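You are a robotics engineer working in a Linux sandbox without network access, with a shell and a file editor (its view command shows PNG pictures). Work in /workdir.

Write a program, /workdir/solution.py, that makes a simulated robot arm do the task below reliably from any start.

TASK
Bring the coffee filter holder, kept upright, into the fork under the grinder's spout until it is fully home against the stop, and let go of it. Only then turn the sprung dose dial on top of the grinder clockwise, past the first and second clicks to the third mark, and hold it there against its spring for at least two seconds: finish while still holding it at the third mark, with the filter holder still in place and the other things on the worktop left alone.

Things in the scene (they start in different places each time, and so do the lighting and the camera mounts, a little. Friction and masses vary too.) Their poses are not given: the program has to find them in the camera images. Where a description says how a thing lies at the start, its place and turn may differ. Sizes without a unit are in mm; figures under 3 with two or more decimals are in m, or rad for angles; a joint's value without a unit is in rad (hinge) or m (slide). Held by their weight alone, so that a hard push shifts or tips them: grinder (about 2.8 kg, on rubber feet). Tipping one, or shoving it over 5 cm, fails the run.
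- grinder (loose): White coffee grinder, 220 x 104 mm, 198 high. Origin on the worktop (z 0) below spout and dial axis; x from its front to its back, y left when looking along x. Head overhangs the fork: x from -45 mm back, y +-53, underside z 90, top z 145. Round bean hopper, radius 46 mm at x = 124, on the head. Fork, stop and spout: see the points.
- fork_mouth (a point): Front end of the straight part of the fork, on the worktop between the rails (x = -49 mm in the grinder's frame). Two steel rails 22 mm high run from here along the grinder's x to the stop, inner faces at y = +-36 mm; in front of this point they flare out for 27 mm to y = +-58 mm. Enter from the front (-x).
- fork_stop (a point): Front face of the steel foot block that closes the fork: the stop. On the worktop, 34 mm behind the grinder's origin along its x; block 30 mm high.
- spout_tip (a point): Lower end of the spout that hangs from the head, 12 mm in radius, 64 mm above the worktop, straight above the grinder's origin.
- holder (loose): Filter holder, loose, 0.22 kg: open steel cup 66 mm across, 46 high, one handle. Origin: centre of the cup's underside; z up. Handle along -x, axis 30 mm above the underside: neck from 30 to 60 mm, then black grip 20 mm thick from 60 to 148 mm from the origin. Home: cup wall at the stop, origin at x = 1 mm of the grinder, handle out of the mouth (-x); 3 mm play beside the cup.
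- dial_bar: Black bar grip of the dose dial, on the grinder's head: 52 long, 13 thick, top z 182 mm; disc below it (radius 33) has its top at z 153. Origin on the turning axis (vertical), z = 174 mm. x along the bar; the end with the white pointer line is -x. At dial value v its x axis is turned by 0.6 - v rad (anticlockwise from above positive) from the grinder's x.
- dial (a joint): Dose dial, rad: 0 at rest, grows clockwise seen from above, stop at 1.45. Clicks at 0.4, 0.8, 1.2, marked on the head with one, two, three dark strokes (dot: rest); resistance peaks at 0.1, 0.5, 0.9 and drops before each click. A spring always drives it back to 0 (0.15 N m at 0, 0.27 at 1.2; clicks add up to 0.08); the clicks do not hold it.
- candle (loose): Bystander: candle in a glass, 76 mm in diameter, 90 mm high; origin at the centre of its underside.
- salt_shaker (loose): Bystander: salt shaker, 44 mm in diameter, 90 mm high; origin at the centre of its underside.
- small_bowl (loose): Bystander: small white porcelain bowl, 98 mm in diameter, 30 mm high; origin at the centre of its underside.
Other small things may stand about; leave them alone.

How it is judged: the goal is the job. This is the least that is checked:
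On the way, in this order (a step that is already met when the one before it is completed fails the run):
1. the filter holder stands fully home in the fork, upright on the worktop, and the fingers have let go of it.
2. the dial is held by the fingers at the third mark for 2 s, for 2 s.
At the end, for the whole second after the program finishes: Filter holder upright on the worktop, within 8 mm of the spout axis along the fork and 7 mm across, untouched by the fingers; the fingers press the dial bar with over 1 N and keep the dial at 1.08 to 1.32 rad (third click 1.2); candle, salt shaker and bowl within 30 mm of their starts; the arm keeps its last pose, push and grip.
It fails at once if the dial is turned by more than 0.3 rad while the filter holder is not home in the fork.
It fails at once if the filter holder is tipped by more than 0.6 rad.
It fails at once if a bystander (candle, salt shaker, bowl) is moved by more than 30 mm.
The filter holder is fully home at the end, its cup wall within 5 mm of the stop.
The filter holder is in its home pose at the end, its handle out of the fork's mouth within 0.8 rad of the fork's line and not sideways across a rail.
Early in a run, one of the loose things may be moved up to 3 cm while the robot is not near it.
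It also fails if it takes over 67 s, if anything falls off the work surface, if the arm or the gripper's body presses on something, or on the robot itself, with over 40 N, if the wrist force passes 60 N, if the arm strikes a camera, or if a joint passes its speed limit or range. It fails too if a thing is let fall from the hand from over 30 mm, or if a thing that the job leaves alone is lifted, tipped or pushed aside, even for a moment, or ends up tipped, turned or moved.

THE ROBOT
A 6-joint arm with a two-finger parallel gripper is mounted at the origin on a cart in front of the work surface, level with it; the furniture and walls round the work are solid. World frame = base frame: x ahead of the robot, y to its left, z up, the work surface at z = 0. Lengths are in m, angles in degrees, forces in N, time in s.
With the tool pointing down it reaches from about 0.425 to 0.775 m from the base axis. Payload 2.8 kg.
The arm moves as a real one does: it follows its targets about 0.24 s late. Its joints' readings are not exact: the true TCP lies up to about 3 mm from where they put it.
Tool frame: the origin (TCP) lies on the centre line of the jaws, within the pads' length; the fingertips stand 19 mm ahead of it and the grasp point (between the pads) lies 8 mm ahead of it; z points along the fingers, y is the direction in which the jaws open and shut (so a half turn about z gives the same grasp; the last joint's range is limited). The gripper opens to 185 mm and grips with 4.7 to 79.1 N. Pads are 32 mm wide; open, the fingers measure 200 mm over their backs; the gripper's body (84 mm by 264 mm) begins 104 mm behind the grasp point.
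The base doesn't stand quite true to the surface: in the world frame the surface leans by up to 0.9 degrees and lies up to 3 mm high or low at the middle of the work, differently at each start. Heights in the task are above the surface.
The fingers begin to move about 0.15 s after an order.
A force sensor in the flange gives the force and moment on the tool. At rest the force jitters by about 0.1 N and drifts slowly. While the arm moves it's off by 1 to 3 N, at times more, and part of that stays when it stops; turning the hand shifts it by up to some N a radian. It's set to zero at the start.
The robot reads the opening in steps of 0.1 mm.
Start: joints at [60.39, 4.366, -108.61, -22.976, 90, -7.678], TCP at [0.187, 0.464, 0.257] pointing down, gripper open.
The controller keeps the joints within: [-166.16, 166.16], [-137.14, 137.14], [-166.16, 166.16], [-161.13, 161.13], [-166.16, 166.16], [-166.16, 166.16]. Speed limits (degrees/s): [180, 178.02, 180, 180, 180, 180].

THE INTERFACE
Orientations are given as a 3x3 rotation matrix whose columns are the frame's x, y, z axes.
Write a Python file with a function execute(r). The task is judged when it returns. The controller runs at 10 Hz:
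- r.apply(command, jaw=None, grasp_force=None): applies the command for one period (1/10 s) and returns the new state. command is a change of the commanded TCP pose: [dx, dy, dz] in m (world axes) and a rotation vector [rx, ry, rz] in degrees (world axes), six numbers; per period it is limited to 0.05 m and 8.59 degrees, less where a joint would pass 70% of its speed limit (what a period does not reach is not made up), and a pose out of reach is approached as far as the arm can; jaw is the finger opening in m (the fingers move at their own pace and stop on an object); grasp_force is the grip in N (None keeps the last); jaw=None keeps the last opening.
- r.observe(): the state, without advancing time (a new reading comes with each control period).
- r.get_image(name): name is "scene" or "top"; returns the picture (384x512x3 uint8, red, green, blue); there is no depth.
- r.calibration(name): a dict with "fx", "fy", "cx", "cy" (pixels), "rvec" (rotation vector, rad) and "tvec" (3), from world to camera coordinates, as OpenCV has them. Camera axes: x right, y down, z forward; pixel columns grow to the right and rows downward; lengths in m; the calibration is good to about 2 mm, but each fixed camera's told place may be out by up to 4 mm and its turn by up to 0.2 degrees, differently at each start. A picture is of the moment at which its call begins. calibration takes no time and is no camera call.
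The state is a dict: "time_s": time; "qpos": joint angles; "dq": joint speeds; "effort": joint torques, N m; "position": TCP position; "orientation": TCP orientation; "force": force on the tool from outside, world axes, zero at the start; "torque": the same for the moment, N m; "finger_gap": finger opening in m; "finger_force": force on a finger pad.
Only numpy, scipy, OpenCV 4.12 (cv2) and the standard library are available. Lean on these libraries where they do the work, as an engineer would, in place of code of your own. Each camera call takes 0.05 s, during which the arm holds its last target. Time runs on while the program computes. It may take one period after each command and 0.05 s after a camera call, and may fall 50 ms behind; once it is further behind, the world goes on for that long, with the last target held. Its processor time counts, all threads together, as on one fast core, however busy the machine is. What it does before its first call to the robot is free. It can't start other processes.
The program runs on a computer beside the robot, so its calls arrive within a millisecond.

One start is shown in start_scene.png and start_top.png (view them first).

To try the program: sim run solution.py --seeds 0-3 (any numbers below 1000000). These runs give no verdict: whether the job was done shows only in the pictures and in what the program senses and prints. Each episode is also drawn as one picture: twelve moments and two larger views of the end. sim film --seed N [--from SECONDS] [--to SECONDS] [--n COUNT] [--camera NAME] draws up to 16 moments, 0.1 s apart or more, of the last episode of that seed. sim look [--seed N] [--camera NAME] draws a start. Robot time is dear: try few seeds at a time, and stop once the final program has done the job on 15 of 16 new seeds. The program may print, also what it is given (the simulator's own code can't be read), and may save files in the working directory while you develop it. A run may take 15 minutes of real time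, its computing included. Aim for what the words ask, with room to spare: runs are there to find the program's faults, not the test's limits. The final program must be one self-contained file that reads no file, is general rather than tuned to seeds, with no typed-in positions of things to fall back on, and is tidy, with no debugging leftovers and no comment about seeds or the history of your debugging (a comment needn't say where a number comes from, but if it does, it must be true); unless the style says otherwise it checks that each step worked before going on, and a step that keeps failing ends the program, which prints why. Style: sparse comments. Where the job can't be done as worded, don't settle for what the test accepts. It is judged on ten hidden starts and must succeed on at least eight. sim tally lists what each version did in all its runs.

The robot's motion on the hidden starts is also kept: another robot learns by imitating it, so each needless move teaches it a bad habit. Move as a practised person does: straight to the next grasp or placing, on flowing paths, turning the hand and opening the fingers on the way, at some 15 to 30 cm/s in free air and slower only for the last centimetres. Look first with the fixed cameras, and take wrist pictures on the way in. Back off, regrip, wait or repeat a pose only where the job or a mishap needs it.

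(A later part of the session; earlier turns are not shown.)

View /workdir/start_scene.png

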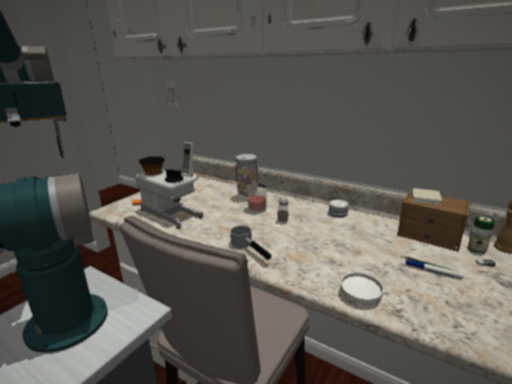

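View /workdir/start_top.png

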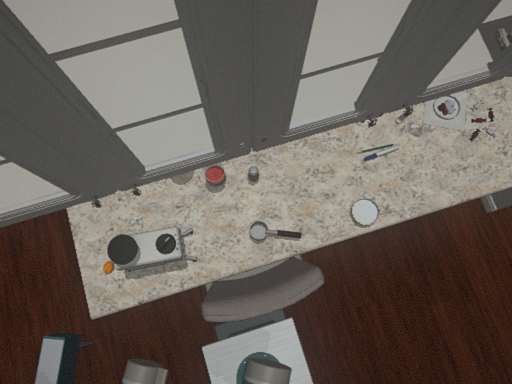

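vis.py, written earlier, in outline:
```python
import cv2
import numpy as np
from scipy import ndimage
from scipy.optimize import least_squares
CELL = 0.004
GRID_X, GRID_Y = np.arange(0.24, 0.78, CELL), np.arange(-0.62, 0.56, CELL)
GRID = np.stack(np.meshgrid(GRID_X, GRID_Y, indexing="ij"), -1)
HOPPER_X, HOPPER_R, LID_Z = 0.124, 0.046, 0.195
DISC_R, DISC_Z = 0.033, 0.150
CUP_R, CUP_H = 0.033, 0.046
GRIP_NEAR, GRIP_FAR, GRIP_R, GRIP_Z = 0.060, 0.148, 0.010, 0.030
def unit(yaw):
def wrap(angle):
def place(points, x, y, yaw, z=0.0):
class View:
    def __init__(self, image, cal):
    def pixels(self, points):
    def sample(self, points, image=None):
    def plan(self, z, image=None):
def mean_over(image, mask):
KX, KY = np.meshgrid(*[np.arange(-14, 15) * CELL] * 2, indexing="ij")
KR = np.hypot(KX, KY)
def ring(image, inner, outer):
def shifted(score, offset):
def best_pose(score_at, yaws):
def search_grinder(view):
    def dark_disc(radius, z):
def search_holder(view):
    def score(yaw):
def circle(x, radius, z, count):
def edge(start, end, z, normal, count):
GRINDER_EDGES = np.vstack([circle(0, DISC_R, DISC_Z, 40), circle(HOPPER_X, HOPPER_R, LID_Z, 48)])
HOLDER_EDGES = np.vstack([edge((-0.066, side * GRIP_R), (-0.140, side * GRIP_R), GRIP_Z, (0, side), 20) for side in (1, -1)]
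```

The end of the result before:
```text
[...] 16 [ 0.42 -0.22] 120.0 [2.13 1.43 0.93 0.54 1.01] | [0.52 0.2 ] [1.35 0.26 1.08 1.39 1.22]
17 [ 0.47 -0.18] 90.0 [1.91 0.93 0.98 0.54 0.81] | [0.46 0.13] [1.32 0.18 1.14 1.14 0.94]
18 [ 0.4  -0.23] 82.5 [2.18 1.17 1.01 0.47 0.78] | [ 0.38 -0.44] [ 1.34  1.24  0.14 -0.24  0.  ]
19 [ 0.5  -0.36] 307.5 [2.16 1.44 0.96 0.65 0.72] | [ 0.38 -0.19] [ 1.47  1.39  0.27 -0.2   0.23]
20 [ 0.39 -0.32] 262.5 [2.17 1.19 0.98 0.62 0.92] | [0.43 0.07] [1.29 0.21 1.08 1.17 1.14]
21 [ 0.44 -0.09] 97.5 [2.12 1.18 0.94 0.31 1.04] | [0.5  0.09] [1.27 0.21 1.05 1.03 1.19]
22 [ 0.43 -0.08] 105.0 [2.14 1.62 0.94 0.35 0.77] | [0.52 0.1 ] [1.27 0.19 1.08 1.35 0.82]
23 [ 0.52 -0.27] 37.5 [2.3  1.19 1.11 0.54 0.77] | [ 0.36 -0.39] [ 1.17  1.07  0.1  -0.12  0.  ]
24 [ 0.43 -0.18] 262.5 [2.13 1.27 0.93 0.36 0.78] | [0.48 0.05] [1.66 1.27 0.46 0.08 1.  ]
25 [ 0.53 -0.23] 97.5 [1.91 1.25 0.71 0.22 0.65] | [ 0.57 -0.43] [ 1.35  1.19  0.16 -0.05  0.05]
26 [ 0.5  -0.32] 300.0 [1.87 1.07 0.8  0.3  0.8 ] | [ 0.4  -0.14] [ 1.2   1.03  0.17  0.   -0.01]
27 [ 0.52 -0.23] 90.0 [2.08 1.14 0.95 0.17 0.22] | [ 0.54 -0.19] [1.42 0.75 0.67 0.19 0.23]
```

```bash
cd /workdir; cat > a5.py <<'E'
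import pickle,glob,numpy as np,cv2
from vis import *
o=[]
for i in range(28):
    d=pickle.load(open('ds/%d.pkl'%i,'rb'))
    top=View(d['top'],d['top_cal']);scene=View(d['scene'],d['scene_cal'])
    def dark(v,z):
        g=ring(v.plan(z,v.rgb[...,1].copy()),0,0.013)
        return 1-g/np.percentile(g[35:100],65)
    m=(np.minimum(dark(scene,0.012),dark(scene,0.036))>0.22)&(dark(top,0.035)>0.1)
    im=top.plan(0.02,top.rgb).clip(0,255).astype(np.uint8)
    im[m]=im[m]//2+np.array([0,0,127],np.uint8)
    o.append(cv2.resize(im[::-1,::-1],None,fx=1.4,fy=1.4))
cv2.imwrite('pics/w.png',np.vstack([np.hstack(o[j:j+4]) for j in range(0,28,4)])[...,::-1])
E
python3 a5.py
```

View /workdir/pics/w.png

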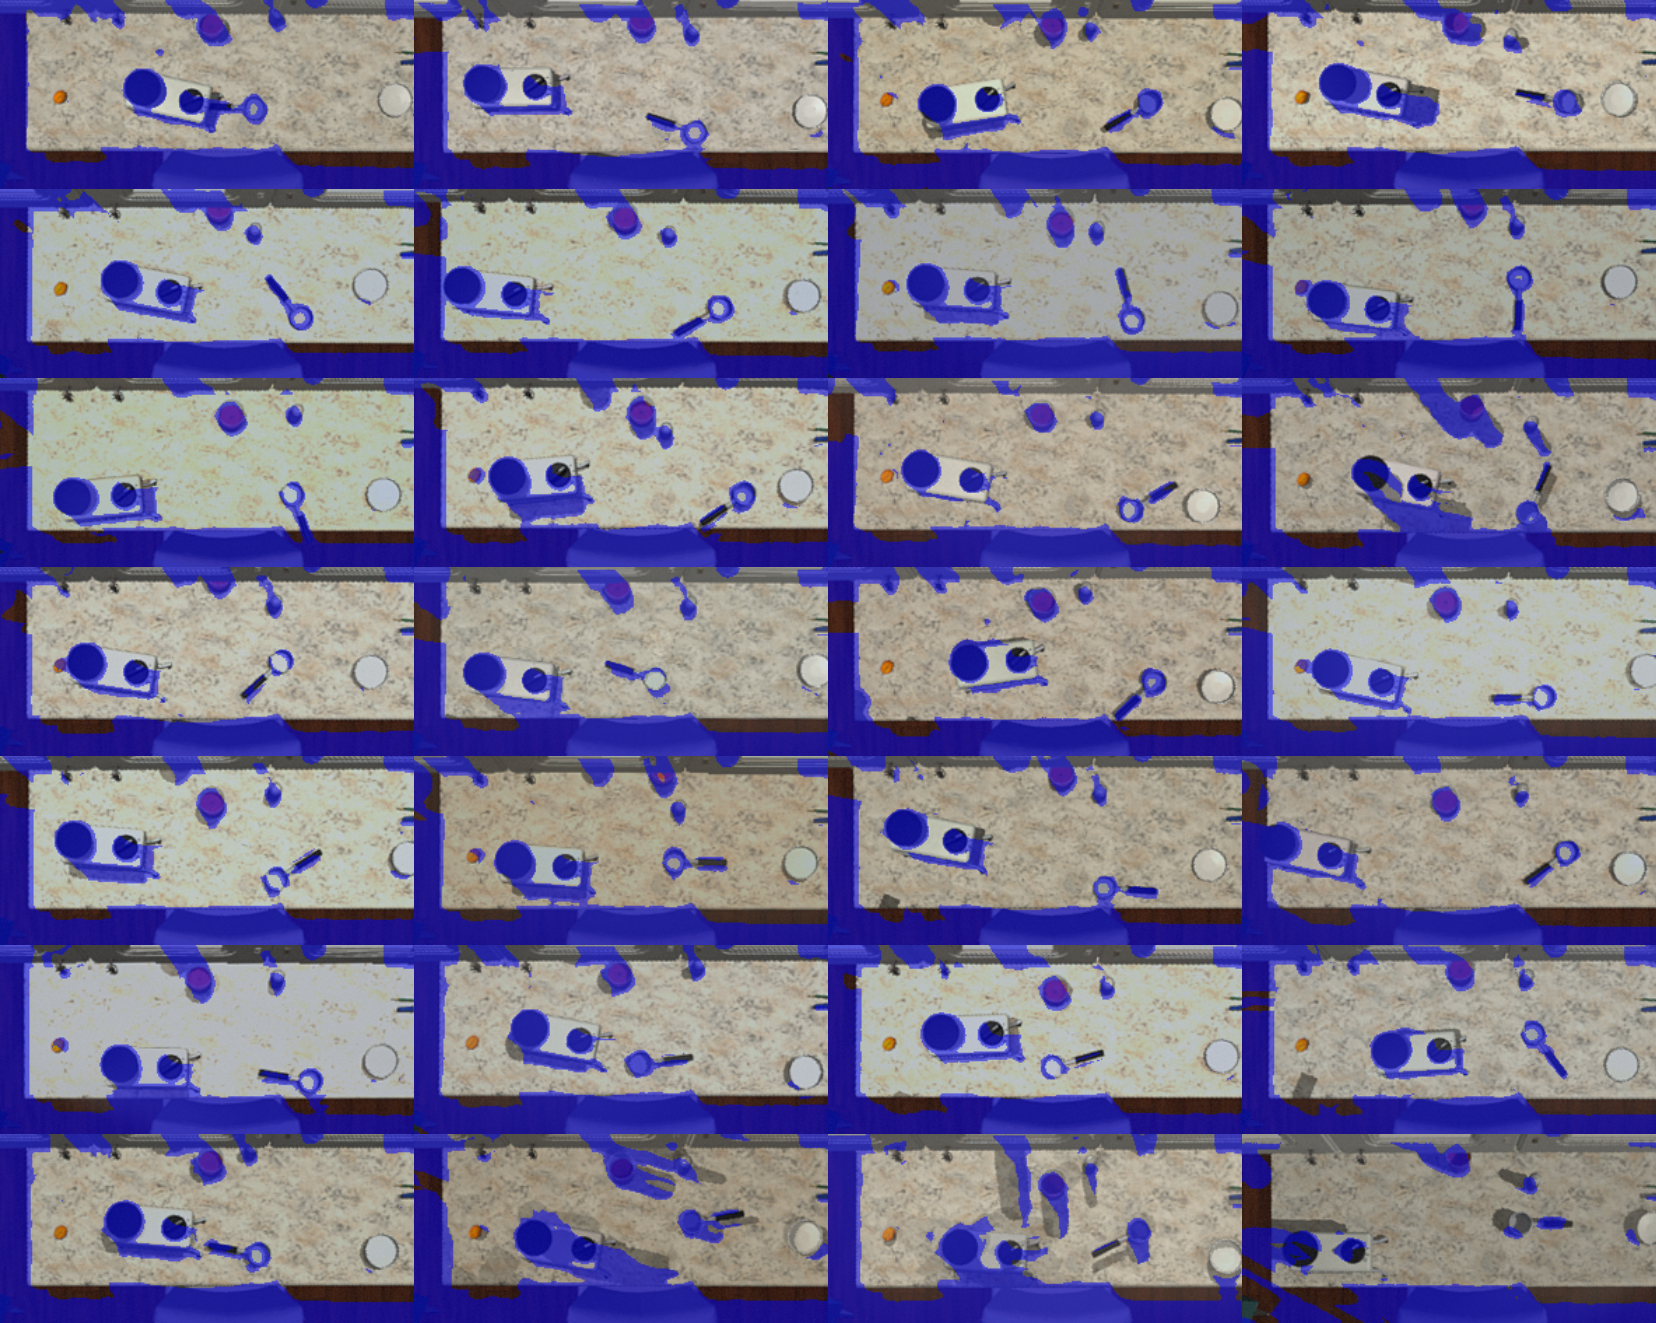

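```bash
cd /workdir; cat > solution.py <<'E'
"""Slide the filter holder into the grinder's fork, then turn the dose dial to its third mark and hold it.

Units are m, rad, N and s. Things have planar poses (x, y, yaw). The hand always points
down, so its pose is (x, y, z, yaw) of the TCP.
"""
from collections import namedtuple
from itertools import product

import cv2
import numpy as np
from scipy.optimize import least_squares

cv2.setNumThreads(1)

HOPPER_X, HOPPER_R, LID_Z = 0.124, 0.046, 0.195
DISC_R, DISC_Z = 0.032, 0.150
DIAL_REST, DIAL_TURN, BAR_WIDTH = 0.6, 1.2, 0.013
CUP_R, CUP_H = 0.033, 0.046
GRIP_NEAR, GRIP_FAR, GRIP_R, GRIP_Z = 0.062, 0.146, 0.010, 0.030
HOME_X, GATE_X = 0.001, -0.125  # the cup along the fork: at the stop, and clear of the rails

TIP = 0.019
HOLD_Z, DIAL_Z = 0.035, 0.183  # TCP heights on the holder and on the dial bar
GLIDE = 0.008  # the cup's height above the worktop on its way into the fork
JAW_PLAY = 0.030
ARM_OFFSET, MIN_REACH, WRIST_RANGE = 0.0668, 0.385, np.radians(160)
MARGIN = 0.012

DT, RAMP = 0.1, 0.5
SPEED, CLIMB_SPEED, TURN_SPEED = 0.28, 0.22, np.radians(70)


class Failure(Exception):
    pass


def unit(yaw):
    return np.stack([np.cos(yaw), np.sin(yaw)], -1)


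def wrap(angle):
    return (angle + np.pi) % (2 * np.pi) - np.pi


def place(points, x, y, yaw, z=0.0):
    """Points of a frame at (x, y, yaw, z), in world coordinates."""
    c, s = np.cos(yaw), np.sin(yaw)
    px, py, pz = np.moveaxis(np.asarray(points, float), -1, 0)
    return np.stack(np.broadcast_arrays(x + c * px - s * py, y + s * px + c * py, z + pz), -1)


def ahead(pose, distance):
    return np.r_[pose[:2] + distance * unit(pose[2]), pose[2]]


# ---------------------------------------------------------------- seeing

CELL = 0.004
GRID = np.stack(np.meshgrid(np.arange(0.24, 0.78, CELL), np.arange(-0.64, 0.56, CELL), indexing="ij"), -1)
KX, KY = np.meshgrid(*[np.arange(-14, 15) * CELL] * 2, indexing="ij")
KR = np.hypot(KX, KY)


class View:
    def __init__(self, image, cal):
        self.cal = cal
        self.rot = cv2.Rodrigues(np.asarray(cal["rvec"], float))[0]
        self.green = image[..., 1].astype(np.float32)
        self.value = image.max(axis=2).astype(np.float32)

    def sample(self, points, channel):
        q = points @ self.rot.T + self.cal["tvec"]
        u = self.cal["fx"] * q[..., 0] / q[..., 2] + self.cal["cx"]
        v = self.cal["fy"] * q[..., 1] / q[..., 2] + self.cal["cy"]
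        return cv2.remap(channel, u.astype(np.float32), v.astype(np.float32), cv2.INTER_CUBIC,
                         borderMode=cv2.BORDER_REPLICATE)

    def plan(self, z, channel=None):
        """Log brightness of the level plane at height z, on GRID."""
        points = np.dstack([GRID, np.full(GRID.shape[:2], z)])
        return np.log(self.sample(points, self.value if channel is None else channel).clip(20))


def mean_over(plan, mask, weights=1.0):
    kernel = (weights * mask / mask.sum()).astype(np.float32)
    return cv2.filter2D(plan, -1, kernel, borderType=cv2.BORDER_REPLICATE)


def ring(plan, inner, outer):
    return mean_over(plan, (KR >= inner) & (KR < outer))


def shifted(plan, offset):
    dx, dy = np.round(offset / CELL)
    return cv2.warpAffine(plan, np.float32([[1, 0, -dy], [0, 1, -dx]]), plan.shape[::-1], flags=cv2.INTER_NEAREST)


def within(pose, radius):
    return np.linalg.norm(GRID - pose[:2], axis=2) < radius


def roundness(plan, inner, outer):
    """About 1 at the centre of a circular edge of either polarity."""
    slope, angle = cv2.cartToPolar(cv2.Sobel(plan, -1, 0, 1), cv2.Sobel(plan, -1, 1, 0))
    slope, band, radial = slope.clip(max=1), (KR > inner) & (KR < outer), np.arctan2(KY, KX)
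    return 1.5 * sum(mean_over(slope * f(2 * angle), band, f(2 * radial)) for f in (np.cos, np.sin))


def best_pose(score, allowed, last):
    """Search all of `allowed`, or only the neighbourhood of the pose last seen."""
    yaws = np.radians(np.arange(0, 360, 7.5))
    if last is not None:
        yaws, allowed = last[2] + np.radians(np.arange(-22.5, 23, 7.5)), allowed & within(last, 0.05)
    peaks = [cv2.minMaxLoc(score(yaw) * allowed) for yaw in yaws]
    k = np.argmax([peak[1] for peak in peaks])
    return np.r_[GRID[peaks[k][3][::-1]], yaws[k]], peaks[k][1]


def circle(x, radius, z, count):
    normals = unit(np.linspace(0, 2 * np.pi, count, endpoint=False))
    return np.c_[normals * radius + (x, 0), np.full(count, z), normals]


def edge(start, end, z, normal, count):
    return np.c_[np.linspace(start, end, count), np.tile((z, *normal), (count, 1))]


# Rows are (x, y, z, nx, ny), with the normal pointing from dark to bright.
GRINDER_EDGES = np.vstack([circle(0, DISC_R, DISC_Z, 44), circle(HOPPER_X, HOPPER_R, LID_Z, 44)])
HOLDER_EDGES = np.vstack(
    [edge((-0.067, side * GRIP_R), (-0.141, side * GRIP_R), GRIP_Z, (0, side), 18) for side in (1, -1)]
    + [edge((-x, -0.004), (-x, 0.004), GRIP_Z, (side, 0), 6) for x, side in ((GRIP_NEAR, 1), (GRIP_FAR, -1))])


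def fit_edges(view, edges, pose):
    """Refine a pose on the picture's edges; also returns the share of the edges that fit."""
    points, normals = edges[:, :3], np.c_[edges[:, 3:], np.zeros(len(edges))]
    rows, span = np.arange(len(edges)), 8
    for reach in (0.012, 0.008, 0.006):
        steps = np.arange(-reach, reach, 0.0005)
        lines = place(points[:, None] + normals[:, None] * steps[:, None], *pose)
        profile = view.sample(lines, view.value).clip(1)
        rise = (profile[:, span:] - profile[:, :-span]) / np.sqrt(profile[:, :-span] + 40)
        peak = rise.argmax(axis=1)
        found = (peak > 0) & (peak < rise.shape[1] - 1) & (profile[rows, peak + span] > 1.25 * profile[rows, peak])
        seen, across = lines[rows, peak + span // 2][found], place(normals[found], 0, 0, pose[2])

        def misfit(change):
            return 1000 * ((place(points[found], *(pose + change)) - seen) * across).sum(axis=1)

        fit = least_squares(lambda change: np.r_[misfit(change), 10 * change], np.zeros(3),
                            loss="soft_l1", f_scale=0.7, x_scale=(0.003, 0.003, 0.03), ftol=1e-4)
        share = np.sum(abs(misfit(fit.x)) < 2) / len(edges)
        pose = pose + fit.x
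    return pose, share


def find_grinder(view, last=None):
    """From the two black discs on top: the dial and the hopper's lid."""
    dial, lid = (ring(plan, radius + 0.002, radius + 0.010) - ring(plan, 0, radius - 0.002)
                 for plan, radius in ((view.plan(DISC_Z), DISC_R), (view.plan(LID_Z), HOPPER_R)))
    pose, score = best_pose(lambda yaw: dial + shifted(lid, HOPPER_X * unit(yaw)), True, last)
    pose, share = fit_edges(view, GRINDER_EDGES, pose)
    print("  grinder", pose * (1000, 1000, 57.3), round(score, 2), round(share, 2))
    return pose if score > 1.0 and share > 0.7 else None


def find_holder(view, grinder, last=None):
    """From the black grip with the round cup at one end."""
    plan = view.plan(GRIP_Z)
    cup = roundness(plan, 0.025, 0.037).clip(0)

    def score(yaw):
        c, s = unit(yaw)
        strip = mean_over(plan, (abs(KX * c + KY * s) < 0.038) & (abs(KY * c - KX * s) < 0.006))
        side = 0.019 * unit(yaw + np.pi / 2)
        grip = np.minimum(shifted(strip, side), shifted(strip, -side)) - strip
        return cup * np.tanh(shifted(grip, -(GRIP_NEAR + GRIP_FAR) / 2 * unit(yaw)))

    pose, match = best_pose(score, ~within(grinder, 0.06), last)
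    pose, share = fit_edges(view, HOLDER_EDGES, pose)
    print("  holder", pose * (1000, 1000, 57.3), round(match, 2), round(share, 2))
    return pose if match > 0.3 and share > 0.55 else None


def find_clutter(top, scene, grinder, holder):
    """Where bystanders may stand, as (distance map, height) pairs. Large shadows count too."""
    def darkness(view, z):
        plan = ring(view.plan(z, view.green), 0, 0.013)
        return np.percentile(plan[35:100], 65) - plan

    known = within(grinder, 0.13) | within(ahead(grinder, HOPPER_X), 0.10) | within(holder, 0.06)
    tall = (np.minimum(darkness(scene, 0.012), darkness(scene, 0.036)) > 0.27) & (darkness(top, 0.035) > 0.11)
    tall &= ~(known | within(ahead(holder, -0.08), 0.04) | within(ahead(holder, -0.13), 0.04)) & (GRID[..., 0] > 0.38)
    _, match, _, cell = cv2.minMaxLoc(roundness(top.plan(0.025), 0.044, 0.054) * ~known)
    bowl = within(GRID[cell[::-1]], 0.05) & (match > 0.25)
    print("  bowl", GRID[cell[::-1]], round(match, 2))
    return [(CELL * cv2.distanceTransform((~mask).astype(np.uint8), cv2.DIST_L2, 3), height)
            for mask, height in ((tall, 0.090), (bowl, 0.030))]


# ---------------------------------------------------------------- planning

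# Upright prisms with rounded corners: centre x, y, half length, half width, corner radius, bottom, top.
GRINDER_SOLIDS = np.array([(0.065, 0, 0.110, 0.053, 0, 0.090, 0.145), (0.105, 0, 0.071, 0.053, 0, 0, 0.090),
                           (-0.022, 0, 0.056, 0.062, 0, 0, 0.022), (0, 0, 0, 0, 0.033, 0.145, 0.153),
                           (HOPPER_X, 0, 0, 0, HOPPER_R, 0.145, 0.198)])
BAR_SOLIDS = np.array([(0, 0, 0.026, BAR_WIDTH / 2, 0, 0.153, 0.182)])
HOLDER_SOLIDS = np.array([(0, 0, 0, 0, CUP_R, 0, CUP_H), (-0.085, 0, 0.053, 0, GRIP_R, 0.020, 0.040)])
# Keep-out zones of the room: chair back, wall cabinets, their two pairs of knobs.
ROOM_SOLIDS = np.array([(0.23, -0.09, 0.05, 0.21, 0, -0.5, 0.118), (0.87, 0, 0.30, 1.0, 0, 0.54, 1.5),
                        (0.56, 0.17, 0.025, 0.06, 0, 0.55, 0.60), (0.56, -0.48, 0.025, 0.06, 0, 0.55, 0.60)])
HOLDER_POINTS = np.vstack([circle(0, CUP_R, z, 8)[:, :3] for z in (0, CUP_H)]
                          + [[(-x, 0, 0.02) for x in (0.06, 0.09, 0.12, 0.15)]])
BODY_POINTS = np.vstack([list(product((-0.025, 0.025), np.linspace(-0.132, 0.132, 12), [0.103])),
                         list(product([-0.060], (-0.016, 0.016), [0.098])), circle(0, 0.034, 0.323, 8)[:, :3]])

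# The TCP is `back` behind the cup's centre, and the hand is turned by `twist` from the holder.
Grasp = namedtuple("Grasp", "back twist width")
DIRECT_GRASPS = [Grasp(back, twist, 2 * GRIP_R) for back, twist in
                 ((0.098, 0), (0.090, 0), (0.112, 0), (0.127, 0), (0.127, np.pi), (0.123, np.pi))]
# These can't reach home, for the gripper's body would meet the grinder's head.
STAGING_GRASPS = ([Grasp(back, twist, 2 * GRIP_R) for back, twist in product((0.098, 0.078), (0, np.pi))]
                  + [Grasp(0, twist, 2 * CUP_R) for twist in np.radians((0, 180, 40, -40, 140, -140))])


def hand_points(jaw):
    fingers = product((-0.016, 0.016), (-jaw / 2 - 0.01, -jaw / 2, jaw / 2, jaw / 2 + 0.01), (-TIP, 0.02, 0.06))
    return np.vstack([BODY_POINTS, list(fingers)])


def loaded_points(grasp):
    holder = place(HOLDER_POINTS + (grasp.back, 0, 0), 0, 0, -grasp.twist, -HOLD_Z)
    return np.vstack([hand_points(grasp.width), holder])


def base_angle(x, y):
    return np.arctan2(y, x) - np.arcsin(np.minimum(ARM_OFFSET / np.hypot(x, y), 1))


def hand_pose(x, y, z, yaw):
    """With the yaw unwrapped into the last joint's range."""
    base = base_angle(x, y)
    return np.array([x, y, z, base + wrap(yaw - base)])


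def hand_on(holder, grasp, lift=0.0):
    x, y, yaw = ahead(holder, -grasp.back)
    return hand_pose(x, y, HOLD_Z + lift, yaw + grasp.twist)


class World:
    def __init__(self, grinder, holder, clutter):
        self.grinder, self.holder, self.clutter = grinder, holder, clutter

    def risk(self, poses, points, with_holder=True):
        """(How far the worst point intrudes on the margins of solids and arm limits, a cost for nearing clutter)."""
        x, y, z, yaw = np.atleast_2d(poses).T[:, :, None]
        cloud = place(points, x, y, yaw, z)
        bodies = [(ROOM_SOLIDS, np.zeros(3)), (GRINDER_SOLIDS, self.grinder), (BAR_SOLIDS, self.grinder + (0, 0, DIAL_REST))]
        if with_holder:
            bodies.append((HOLDER_SOLIDS, self.holder))
        worst = max(0, MIN_REACH - np.hypot(x, y).min(), abs(base_angle(x, y) - yaw).max() - WRIST_RANGE)
        for solids, pose in bodies:
            px, py, pz = place(cloud - (*pose[:2], 0), 0, 0, -pose[2]).reshape(-1, 3).T
            cx, cy, length, width, radius, bottom, top = solids.T[:, :, None]
            dx, dy = abs(px - cx) - length, abs(py - cy) - width
            side = np.hypot(dx.clip(0), dy.clip(0)) + np.maximum(dx, dy).clip(max=0) - radius
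            worst = max(worst, MARGIN - np.maximum(side, np.maximum(bottom - pz, pz - top)).min())
        i, j = np.moveaxis(((cloud[..., :2] - GRID[0, 0]) / CELL).round().astype(int), -1, 0)
        i, j = i.clip(0, GRID.shape[0] - 1), j.clip(0, GRID.shape[1] - 1)
        nearness = sum(np.minimum(0.03 - distance[i, j], height + MARGIN - cloud[..., 2]).max(axis=1).clip(0).sum()
                       for distance, height in self.clutter)
        return worst, nearness

    def choose_grasp(self, hand):
        """The clear grasp with the least turning; a staging grasp only if no other is clear."""
        for grasps in (DIRECT_GRASPS, STAGING_GRASPS):
            options = []
            for rank, grasp in enumerate(grasps):
                pick, gate = hand_on(self.holder, grasp), hand_on(ahead(self.grinder, GATE_X), grasp)
                worst, nearness = self.risk(pick, hand_points(grasp.width + JAW_PLAY), with_holder=False)
                worst += self.risk(gate, BODY_POINTS, with_holder=False)[0]
                turning = abs(gate[3] - pick[3]) + 0.3 * abs(pick[3] - hand[3])
                if worst == 0:
                    options.append((turning + 0.1 * rank + 100 * nearness + 3 * (grasp.back == 0), grasp))
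            if options:
                return min(options)[1]
        raise Failure("no room to grasp the filter holder")


def pace(change, speed=None):
    """How long a smooth move by `change` takes."""
    if speed is None:
        cruise = max(np.hypot(*change[:2]) / SPEED, abs(change[2]) / CLIMB_SPEED, abs(change[3]) / TURN_SPEED)
    else:
        cruise = np.linalg.norm(change[:3]) / speed
    return cruise + RAMP if cruise > RAMP else max(2 * np.sqrt(cruise * RAMP), DT)


def progress(t, duration):
    """From 0 to 1 at a steady rate, with a cosine ramp at each end."""
    ramp = min(RAMP, duration / 2)

    def run_up(t):
        u = np.clip(t, 0, ramp)
        return u / 2 - ramp / (2 * np.pi) * np.sin(np.pi * u / ramp) + np.clip(t - ramp, 0, None)

    return (run_up(t) - run_up(t - duration + ramp)) / (duration - ramp)


class Path:
    """A sum of smooth legs, which round off the corners where they overlap in time."""

    def __init__(self, pose, velocity):
        self.start = pose - velocity * RAMP / 2
        self.end, self.legs, self.duration = self.start, [], 0.0
        if velocity.any():
            self.add(velocity * RAMP, -RAMP, 2 * RAMP)

    def add(self, change, begin, duration=None, bow=0.0):
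        """Add a leg, bowed sideways by `bow`; returns the time at which it ends."""
        change = np.asarray(change, float)
        duration = duration or pace(change)
        self.legs.append((change, begin, duration, bow * np.ones(4)))
        self.end, self.duration = self.end + change, max(self.duration, begin + duration)
        return begin + duration

    def poses(self):
        t = DT * np.arange(1, np.ceil(self.duration / DT) + 1)[:, None]
        total = self.start
        for change, begin, duration, bow in self.legs:
            u = progress(t - begin, duration)
            total = total + u * change + 4 * u * (1 - u) * bow
        return total


def routes(arm, goal, heights):
    """Ways to the goal: to a travel height, across, and down."""
    for height, overlap, radius, shift in product(heights, (0.5, 0.3, 0.1), (None, 0.42, 0.47), (0, 0.4, 0.8)):
        path = Path(arm.target, arm.velocity)
        climb, across = np.array([0, 0, height - path.end[2], 0]), (goal - path.end) * (1, 1, 0, 1)
        middle = (path.end + goal)[:2] / 2
        bow = np.zeros(4) if radius is None else np.r_[middle * (radius / np.linalg.norm(middle) - 1), 0, 0]
        duration = max(pace(across), pace(across / 2 + bow) * 2 - RAMP) if radius else pace(across)
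        if climb[2] < 0:
            arrival = path.add(across, 0, duration, bow)
            path.add(climb, max(0, arrival - overlap - pace(climb) + RAMP - shift))
        else:
            begin = max(0, path.add(climb, 0) - overlap)
            arrival = path.add(across * (1, 1, 0, 0), begin, max(pace(across * (1, 1, 0, 0)), duration), bow)
            arrival = path.add(across * (0, 0, 0, 1), begin + shift, max(pace(across * (0, 0, 0, 1)), duration - shift))
        path.add(goal - path.end, max(0, arrival - overlap))
        yield path.duration + 2 * np.linalg.norm(bow) + 0.1 * shift + 2 * height, path


def plan_route(arm, world, goal, heights, points, with_holder=True):
    best, lowest = None, np.inf
    for cost, path in sorted(routes(arm, goal, heights), key=lambda route: route[0]):
        if cost >= lowest:
            break
        worst, nearness = world.risk(path.poses(), points, with_holder)
        cost += 300 * worst + 15 * nearness
        if worst < MARGIN / 2 and cost < lowest:
            best, lowest = path, cost
            info = worst, nearness
    if best is None:
        raise Failure("no clear path for the arm")
    print("  route", round(best.duration, 2), round(lowest, 2), np.round(info, 4), best.poses()[:, 2].max().round(3))
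    return best.poses()


# ---------------------------------------------------------------- acting

class Arm:
    def __init__(self, robot):
        self.robot, self.state = robot, robot.observe()
        self.target, self.velocity = self.pose, np.zeros(4)
        self.jaw = self.grip = None

    @property
    def pose(self):
        joints = np.radians(self.state["qpos"])
        return np.r_[self.state["position"], joints[0] - joints[5]]

    def step(self, target=None):
        change = np.zeros(4) if target is None else target - self.target
        self.state = self.robot.apply(np.r_[change[:3], 0, 0, np.degrees(change[3])], self.jaw, self.grip)
        self.target, self.velocity = self.target + change, change / DT

    def follow(self, poses):
        for pose in poses:
            self.step(pose)

    def wait(self, seconds):
        for _ in range(round(seconds / DT)):
            self.step()

    def look(self, camera="top"):
        return View(self.robot.get_image(camera), self.robot.calibration(camera))


def execute(r):
    np.set_printoptions(precision=4, suppress=True)
    arm = Arm(r)
    mark = lambda name: print(name, round(arm.state["time_s"], 2), arm.pose, arm.state["finger_gap"])
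    top, scene = arm.look(), arm.look("scene")
    grinder = find_grinder(top)
    holder = find_holder(top, grinder)
    world = World(grinder, holder, find_clutter(top, scene, grinder, holder))
    grasp = world.choose_grasp(arm.target)
    print(grasp)
    arm.jaw, arm.grip = grasp.width + JAW_PLAY, 60
    poses = plan_route(arm, world, hand_on(holder, grasp), (0.09, 0.13), hand_points(arm.jaw))
    for k, pose in enumerate(poses):
        arm.step(pose)
        if k % 4 == 3:
            mark("look")
            find_holder(arm.look(), grinder, holder)
    arm.wait(0.2)
    arm.jaw = 0
    mark("close")
    arm.wait(0.6)
    find_grinder(arm.look(), grinder)
    mark("closed")
    gate = hand_on(ahead(grinder, GATE_X), grasp, GLIDE)
    arm.follow(plan_route(arm, world, gate, HOLD_Z + np.array([0.045, 0.08, 0.135]), loaded_points(grasp), False))
    find_grinder(arm.look(), grinder)
    arm.wait(0.5)
    mark("gate")
    find_grinder(arm.look(), grinder)
    arm.look("scene")
    path = Path(arm.target, arm.velocity)
    change = hand_on(ahead(grinder, -0.012), grasp, GLIDE) - path.end
    path.add(change, 0, pace(change, 0.06))
    arm.follow(path.poses())
    arm.wait(0.4)
    mark("near")
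    u = unit(grinder[2])
    for direction in (np.r_[u, 0], np.array([0, 0, -1.0])):
        zero = arm.state["force"]
        for k in range(50):
            arm.step(arm.target + np.r_[direction * 0.0006, 0])
            if (zero - arm.state["force"]) @ direction > 4:
                break
        mark("touch")
        arm.wait(0.5)
        arm.step(arm.target - np.r_[direction * 0.0015, 0])
        arm.wait(0.5)
    arm.jaw = 0.045
    mark("open")
    arm.wait(0.4)
    dial = hand_pose(*grinder[:2], DIAL_Z, grinder[2] + DIAL_REST + grasp.twist)
    world.holder = ahead(grinder, HOME_X)
    arm.follow(plan_route(arm, world, dial + (0, 0, 0.004, 0), (0.205,), hand_points(arm.jaw)))
    arm.wait(0.4)
    arm.look(), arm.look("scene")
    mark("dial")
    arm.jaw, arm.grip = 0, 20
    arm.wait(1.0)
    mark("turn")
    zero = arm.state["force"] * 0
    for k in range(30):
        arm.step(arm.target + (0, 0, 0, -0.04))
    mark("turned")
    arm.wait(1)
    arm.look(), arm.look("scene")
E
mkdir -p logs; cat > mkdev.py <<'E'
import sys
src=open('solution.py').read()
extra=open(sys.argv[1]).read() if len(sys.argv)>1 else ''
open('dev.py','w').write(src+'\n'+extra+'''
_execute=execute
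class _Rec:
    def __init__(s,r): s.r=r;s.log=[];s.ims=[];s.st=r.observe()
    def observe(s): return s.r.observe()
    def calibration(s,n): return s.r.calibration(n)
    def get_image(s,n):
        st=s.r.observe();im=s.r.get_image(n);s.ims.append((n,s.st,st,im));return im
    def apply(s,c,jaw=None,grasp_force=None):
        s.st=s.r.apply(c,jaw,grasp_force);s.log.append((np.array(c),jaw,grasp_force,s.st));return s.st
def execute(r):
    import pickle
    np.set_printoptions(precision=4,suppress=True,linewidth=200)
    rec=_Rec(r)
    try: _execute(rec)
    finally:
        rec.get_image('top');rec.get_image('scene')
        name='%d'%abs(r.calibration('top')['tvec'][0]*1e7);print('log',name)
        pickle.dump(dict(log=rec.log,ims=rec.ims,top=r.calibration('top'),scene=r.calibration('scene')),open('/workdir/logs/%s.pkl'%name,'wb'))
''')
E
cat > off.py <<'E'
import pickle,time,types,sys
from solution import *
np.set_printoptions(precision=3,suppress=True,linewidth=200)
for i in range(28):
    d=pickle.load(open('ds/%d.pkl'%i,'rb'));t=time.process_time();print(i)
    top=View(d['top'],d['top_cal']);scene=View(d['scene'],d['scene_cal'])
    g=find_grinder(top);h=find_holder(top,g);w=World(g,h,find_clutter(top,scene,g,h));t1=time.process_time()
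    arm=types.SimpleNamespace(target=np.array([.1865,.4634,.2567,np.radians(68.07)]),velocity=np.zeros(4))
    try:
        gr=w.choose_grasp(arm.target);print(' ',gr)
        arm.target=plan_route(arm,w,hand_on(h,gr),(0.09,0.13),hand_points(gr.width+JAW_PLAY))[-1];t2=time.process_time()
        plan_route(arm,w,hand_on(ahead(g,GATE_X),gr,GLIDE),HOLD_Z+np.array([0.045,0.08,0.135]),loaded_points(gr),False)
        print('  cpu',round(t1-t,2),round(t2-t1,2),round(time.process_time()-t2,2))
    except Failure as e: print('FAIL',e)
E
python3 off.py | tr '\n' ' ' | sed 's/cpu \([0-9. ]*\) \([0-9][0-9]*\) /cpu \1\n\2/g'
```

```text
0   grinder [471.989   9.145  77.38 ] 2.78 0.99   holder [ 466.237 -159.644  266.961] 0.82 0.71   bowl [ 0.488 -0.564] 0.83   Grasp(back=0, twist=np.float64(3.141592653589793), width=0.066)   route 3.26 3.66 [0. 0.] 0.257 FAIL no clear path for the arm 1   grinder [508.85  191.747  91.056] 2.41 0.95   holder [ 400.575 -240.999  251.902] 0.91 1.0   bowl [ 0.456 -0.568] 0.94   Grasp(back=0.127, twist=3.141592653589793, width=0.02)   route 2.98 3.29 [0. 0.] 0.257   route 3.99 4.33 [0. 0.] 0.17   cpu 0.19 0.01 0.03
2  grinder [479.675  92.577  98.774] 3.32 1.0   holder [ 484.501 -354.511  300.783] 0.97 0.94   bowl [ 0.452 -0.58 ] 1.07   Grasp(back=0.098, twist=0, width=0.02)   route 3.57 3.94 [0. 0.] 0.257   route 2.98 3.14 [0. 0.] 0.08   cpu 0.18 0.01 0.01
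3  grinder [487.588 123.796  79.342] 2.43 1.0   holder [ 484.778 -363.016  258.737] 0.81 0.96   bowl [ 0.492 -0.508] 0.91   Grasp(back=0.127, twist=3.141592653589793, width=0.02)   route 3.54 3.83 [0. 0.] 0.257   route 3.28 6.43 [0.    0.199] 0.08   cpu 0.2 0.01 0.08
4  grinder [468.925  66.01   78.82 ] 2.57 0.99   holder [ 411.464 -295.498  219.913] 0.97 0.98   bowl [ 0.5   -0.492] 1.06   Grasp(back=0.127, twist=3.141592653589793, width=0.02)   route 3.45 3.73 [0. 0.] 0.257   route 2.74 2.9 [0. 0.] 0.08   cpu 0.19 0.01 0.0
5  grinder [460.029 244.148  83.597] 2.89 0.99   holder [ 434.332 -312.809  299.127] 0.86 1.0   bowl [ 0.472 -0.54 ] 1.07   Grasp(back=0.098, twist=0, width=0.02)   route 3.31 3.71 [0. 0.] 0.257   route 2.78 2.94 [0. 0.] 0.08   cpu 0.18 0.01 0.01
6  grinder [474.58  117.243  85.77 ] 1.96 1.0   holder [ 406.572 -308.793  194.293] 0.77 1.0   bowl [ 0.436 -0.556] 1.06   Grasp(back=0.127, twist=3.141592653589793, width=0.02)   route 3.71 3.99 [0. 0.] 0.257   route 2.27 2.43 [0. 0.] 0.08   cpu 0.18 0.01 0.01
7  grinder [423.543 153.11   82.698] 2.58 0.88   holder [ 519.773 -230.234   -2.486] 1.06 0.96   bowl [ 0.512 -0.512] 1.12   Grasp(back=0.098, twist=0, width=0.02)   route 3.57 3.93 [0. 0.] 0.257   route 1.94 2.1 [0. 0.] 0.08   cpu 0.18 0.02 0.0
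8  grinder [429.115 185.115  95.259] 2.44 1.0   holder [ 441.905 -272.489   19.93 ] 0.73 0.98   bowl [ 0.444 -0.532] 1.04   Grasp(back=0.098, twist=0, width=0.02)   route 3.62 4.08 [0. 0.] 0.257   route 1.8 1.96 [0. 0.] 0.08   cpu 0.19 0.01 0.0
9  grinder [481.893 131.126  94.981] 2.61 1.0   holder [ 444.796 -378.116  304.937] 0.92 0.98   bowl [ 0.464 -0.524] 1.05   Grasp(back=0.098, twist=0, width=0.02)   route 3.63 4.05 [0. 0.] 0.257   route 2.86 3.15 [0. 0.] 0.08   cpu 0.18 0.01 0.01
10  grinder [470.69  133.229  80.412] 2.19 1.0   holder [ 402.928 -305.742  118.99 ] 0.86 0.81   bowl [ 0.412 -0.5  ] 0.93   Grasp(back=0.123, twist=3.141592653589793, width=0.02)   route 4.2 5.57 [0.    0.066] 0.257   route 1.8 2.04 [0.    0.005] 0.08   cpu 0.18 0.05 0.01
11  grinder [450.319  44.419  77.937] 3.24 0.98   holder [ 395.161 -254.269  155.717] 0.69 0.81   bowl [ 0.444 -0.52 ] 0.98   Grasp(back=0.123, twist=3.141592653589793, width=0.02)   route 3.79 4.52 [0.    0.028] 0.257   route 1.83 5.64 [0.    0.243] 0.08   cpu 0.19 0.03 0.07
12  grinder [459.134 152.895  81.598] 2.97 1.0   holder [ 504.757 -238.542  312.727] 0.85 0.98   bowl [ 0.476 -0.488] 0.98   Grasp(back=0.098, twist=0, width=0.02)   route 3.15 3.48 [0. 0.] 0.257   route 2.56 2.72 [0. 0.] 0.08   cpu 0.18 0.01 0.0
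13  grinder [441.711 191.834  83.032] 2.09 0.94   holder [ 457.474 -125.178  252.804] 0.7 1.0   bowl [ 0.48 -0.58] 0.95   Grasp(back=0.127, twist=3.141592653589793, width=0.02)   route 2.71 2.89 [0. 0.] 0.257   route 3.14 3.86 [0.    0.035] 0.08   cpu 0.19 0.01 0.01
14  grinder [490.769  12.058  97.083] 2.96 0.97   holder [ 444.545 -368.767  312.021] 0.81 1.0   bowl [ 0.436 -0.54 ] 1.06   Grasp(back=0.098, twist=0, width=0.02)   route 3.61 4.04 [0. 0.] 0.257   route 2.79 2.95 [0. 0.] 0.08   cpu 0.18 0.01 0.0
15  grinder [435.329 140.803  78.522] 1.7 1.0   holder [ 405.107 -296.592  271.248] 0.78 1.0   bowl [ 0.48  -0.584] 1.09   Grasp(back=0.098, twist=0, width=0.02)   route 3.22 3.59 [0. 0.] 0.257   route 3.11 3.27 [0. 0.] 0.08   cpu 0.19 0.01 0.0
16  grinder [496.344 181.191  85.373] 2.79 1.0   holder [ 425.886 -231.293  122.292] 0.86 0.98   bowl [ 0.48  -0.596] 0.84   Grasp(back=0.127, twist=3.141592653589793, width=0.02)   route 3.91 4.24 [0. 0.] 0.257   route 1.68 1.84 [0. 0.] 0.08   cpu 0.19 0.01 0.0
17  grinder [447.012 113.651  85.735] 1.91 1.0   holder [ 478.429 -185.081   87.166] 0.74 0.96   bowl [ 0.468 -0.536] 1.03   Grasp(back=0.098, twist=0, width=0.02)   route 3.67 4.01 [0. 0.] 0.257   route 1.36 1.52 [0. 0.] 0.08   cpu 0.18 0.01 0.01
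18  grinder [510.627 175.268  79.37 ] 2.81 0.98   holder [ 400.223 -230.524   86.095] 0.91 0.9   bowl [ 0.464 -0.524] 0.93   Grasp(back=0.098, twist=0, width=0.02)   route 3.78 4.2 [0. 0.] 0.257   route 1.77 1.93 [0. 0.] 0.08   cpu 0.18 0.01 0.0
19  grinder [475.51  277.345  78.93 ] 1.71 0.93   holder [ 502.497 -364.512  306.076] 0.9 0.9   bowl [ 0.456 -0.536] 1.01   Grasp(back=0.098, twist=0, width=0.02)   route 3.65 4.01 [0. 0.] 0.257   route 2.62 2.78 [0. 0.] 0.08   cpu 0.18 0.01 0.0
20  grinder [415.841  61.889  89.101] 2.41 0.99   holder [ 388.466 -321.7    260.351] 0.87 1.0   bowl [ 0.44 -0.52] 1.07   Grasp(back=0.127, twist=3.141592653589793, width=0.02)   route 3.22 3.59 [0. 0.] 0.257   route 4.14 4.48 [0. 0.] 0.17   cpu 0.18 0.01 0.03
21  grinder [489.852  76.683  79.337] 1.68 0.95   holder [436.673 -89.885  97.714] 0.81 0.98   bowl [ 0.416 -0.56 ] 1.02   Grasp(back=0.098, twist=0, width=0.02)   route 3.25 3.58 [0. 0.] 0.257   route 0.94 1.1 [0. 0.] 0.074   cpu 0.18 0.01 0.0
22  grinder [506.877  82.051  91.97 ] 2.59 1.0   holder [430.335 -84.421 105.713] 0.9 0.96   bowl [ 0.46 -0.56] 1.07   Grasp(back=0.098, twist=0, width=0.02)   route 3.23 3.55 [0. 0.] 0.257   route 0.92 1.08 [0. 0.] 0.073   cpu 0.18 0.01 0.0
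23  grinder [460.019  -8.197  93.43 ] 1.94 0.98   holder [ 521.498 -271.097   36.714] 0.96 1.0   bowl [ 0.436 -0.52 ] 1.1   Grasp(back=0.098, twist=0, width=0.02)   route 3.84 4.21 [0. 0.] 0.257   route 1.53 1.69 [0. 0.] 0.08   cpu 0.18 0.01 0.0
24  grinder [489.887  52.168  85.108] 3.06 0.98   holder [ 434.46  -176.069  260.904] 0.85 0.85   bowl [ 0.44  -0.516] 1.1   Grasp(back=0.123, twist=3.141592653589793, width=0.02)   route 2.99 3.25 [0. 0.] 0.257 FAIL no clear path for the arm 25   grinder [434.372  67.452  79.766] 2.72 0.97   holder [ 524.363 -236.148   99.968] 0.62 0.85   bowl [ 0.472 -0.58 ] 0.76   Grasp(back=0.127, twist=0, width=0.02)   route 4.03 4.52 [0.    0.014] 0.257   route 2.55 6.57 [0.    0.245] 0.17   cpu 0.18 0.02 0.06
26  grinder [426.067  36.401  85.549] 1.79 0.99   holder [ 496.626 -322.704  296.796] 0.69 1.0   bowl [ 0.428 -0.572] 0.78   Grasp(back=0.098, twist=0, width=0.02)   route 3.45 3.79 [0. 0.] 0.257   route 3.82 4.32 [0.    0.011] 0.17   cpu 0.18 0.01 0.03
27  grinder [429.451 221.543  89.647] 2.82 0.95   holder [ 518.906 -235.228   90.088] 0.8 0.92   bowl [ 0.516 -0.576] 0.65   Grasp(back=0.098, twist=0, width=0.02)   route 3.91 4.21 [0. 0.] 0.257   route 1.95 2.11 [0. 0.] 0.08   cpu 0.18 0.01 0.0
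```

```bash
cd /workdir; cat > dbg.py <<'E'
import pickle,time,types,sys
from solution import *
np.set_printoptions(precision=3,suppress=True,linewidth=200)
for i in (24,0):
    d=pickle.load(open('ds/%d.pkl'%i,'rb'))
    top=View(d['top'],d['top_cal']);scene=View(d['scene'],d['scene_cal'])
    g=find_grinder(top);h=find_holder(top,g);w=World(g,h,find_clutter(top,scene,g,h))
    gr=w.choose_grasp(np.array([.1865,.4634,.2567,np.radians(68.07)]))
    arm=types.SimpleNamespace(target=hand_on(h,gr),velocity=np.zeros(4))
    rs=[(w.risk(p.poses(),loaded_points(gr),False)[0],p) for c,p in routes(arm,hand_on(ahead(g,GATE_X),gr,GLIDE),HOLD_Z+np.array([0.045,0.08,0.135]))]
    p=min(rs,key=lambda a:a[0])[1]
    for q in p.poses()[::3]: print(q,w.risk(q,loaded_points(gr),False))
E
python3 dbg.py; python3 mkdev.py; sim run dev.py --seeds 1
```

```text
  grinder [489.887  52.168  85.108] 3.06 0.98
  holder [ 434.46  -176.069  260.904] 0.85 0.85
  bowl [ 0.44  -0.516] 1.1
[ 0.454 -0.055  0.036  1.412] (np.float64(0.007457907755589872), np.float64(0.0))
[ 0.454 -0.057  0.068  1.35 ] (0, np.float64(0.0))
[ 0.456 -0.072  0.08   1.032] (0, np.float64(0.0))
[ 0.458 -0.089  0.08   0.666] (0, np.float64(0.0))
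[ 0.459 -0.105  0.08   0.299] (0, np.float64(0.0))
[ 0.461 -0.122  0.08  -0.067] (0, np.float64(0.0))
[ 0.463 -0.139  0.08  -0.434] (0, np.float64(0.0))
[ 0.465 -0.156  0.08  -0.8  ] (0, np.float64(0.0))
[ 0.466 -0.173  0.08  -1.167] (0, np.float64(0.0))
[ 0.468 -0.189  0.076 -1.52 ] (0, np.float64(0.0))
[ 0.469 -0.195  0.046 -1.656] (0, np.float64(0.0))
  grinder [471.989   9.145  77.38 ] 2.78 0.99
  holder [ 466.237 -159.644  266.961] 0.82 0.71
  bowl [ 0.488 -0.564] 0.83
[ 0.466 -0.16   0.036  1.517] (np.float64(0.012921767561074791), np.float64(0.0))
[ 0.466 -0.159  0.068  1.455] (0, np.float64(0.0))
[ 0.464 -0.154  0.08   1.138] (0, np.float64(0.0))
[ 0.461 -0.149  0.08   0.772] (0, np.float64(0.0))
[ 0.459 -0.144  0.08   0.405] (0, np.float64(0.0))
[ 0.457 -0.139  0.08   0.039] (np.float64(0.011000000000000027), np.float64(0.0))
[ 0.454 -0.134  0.08  -0.328] (np.float64(0.010999999999999972), np.float64(0.0))
[ 0.452 -0.128  0.08  -0.694] (0, np.float64(0.0))
[ 0.449 -0.123  0.08  -1.061] (0, np.float64(0.0))
[ 0.447 -0.118  0.08  -1.427] (0, np.float64(0.0))
[ 0.445 -0.114  0.066 -1.737] (0, np.float64(0.0))
[ 0.445 -0.113  0.043 -1.791] (0, np.float64(0.0))
seed 1: stopped at 21.25 s: the program stopped with an error, or used up its computing time (21.25 s, 0.2 s of it while the program computed)
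  peaks (forces smoothed over 0.04 s; joint_speed as a share of its limit): {'wrist_N': 13.34, 'joint_speed': 0.34}
  printed:
    Traceback (most recent call last):
      File "/workdir/dev.py", line 483, in execute
        try: _execute(rec)
             ~~~~~~~~^^^^^
      File "/workdir/dev.py", line 455, in execute
        arm.follow(plan_route(arm, world, dial + (0, 0, 0.004, 0), (0.205,), hand_points(arm.jaw)))
                   ~~~~~~~~~~^^^^^^^^^^^^^^^^^^^^^^^^^^^^^^^^^^^^^^^^^^^^^^^^^^^^^^^^^^^^^^^^^^^^^
      File "/workdir/dev.py", line 368, in plan_route
        raise Failure("no clear path for the arm")
    program.Failure: no clear path for the arm
      grinder [479.5473  92.6071  98.7025] 3.33 0.99
      holder [ 484.3588 -354.3526  300.7587] 0.98 0.98
      bowl [ 0.452 -0.58 ] 1.07
    Grasp(back=0.098, twist=0, width=0.02)
      route 3.57 3.94 [0. 0.] 0.257
    look 0.7 [0.1927 0.458  0.2571 1.1664] 0.14575
      holder [ 484.2807 -354.5369  300.6985] 0.99 0.96
    look 1.15 [0.252  0.3918 0.2576 0.9352] 0.061162
      holder [ 484.0098 -354.7817  300.5043] 0.99 0.98
    look 1.6 [0.3195 0.3008 0.2589 0.6268] 0.050032
      holder [ 483.8293 -354.7886  300.3805] 0.99 1.0
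    look 2.05 [0.3721 0.2036 0.2589 0.3163] 0.050032
      holder [ 484.1913 -354.9781  300.5535] 0.98 1.0
    look 2.5 [0.4093 0.1018 0.2589 0.0057] 0.050032
      holder [ 484.6039 -354.3289  300.9065] 0.98 0.98
    look 2.95 [ 0.4306 -0.0035  0.2551 -0.3048] 0.050032
      holder [ 483.9482 -354.6517  300.5311] 0.99 0.96
    look 3.4 [ 0.4453 -0.1147  0.212  -0.6153] 0.050032
      holder [ 484.3244 -354.7514  300.7178] 0.72 0.5
    look 3.85 [ 0.4418 -0.2259  0.1252 -0.9146] 0.050032
      holder [ 505.4115 -345.0359  316.6158] 0.23 0.23
    look 4.3 [ 0.4347 -0.2693  0.0491 -1.0314] 0.050032
      holder [ 483.485  -358.2078  325.1344] 0.16 0.35
    close 4.55 [ 0.4347 -0.2703  0.0386 -1.0346] 0.050032
      grinder [479.6291  92.5538  98.7212] 3.4 0.98
    closed 5.15 [ 0.4348 -0.2701  0.0364 -1.0363] 0.019186
      route 2.98 3.14 [0. 0.] 0.08
      grinder [479.6009  92.578   98.7134] 3.4 0.98
    gate 8.75 [ 0.5136 -0.1276  0.0442  1.7221] 0.019186
      grinder [479.587   92.4992  98.6876] 3.39 1.0
    near 11.65 [ 0.4972 -0.0194  0.0447  1.7191] 0.019186
    touch 16.65 [0.493  0.009  0.0447 1.7187] 0.019186
    touch 19.65 [0.4945 0.0103 0.0378 1.7189] 0.019186
    open 20.75 [0.4946 0.0103 0.0366 1.7189] 0.019186
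    log 1372923
seed 1 drawn, picture: /workdir/pics/film_30_1.png
1 run
```

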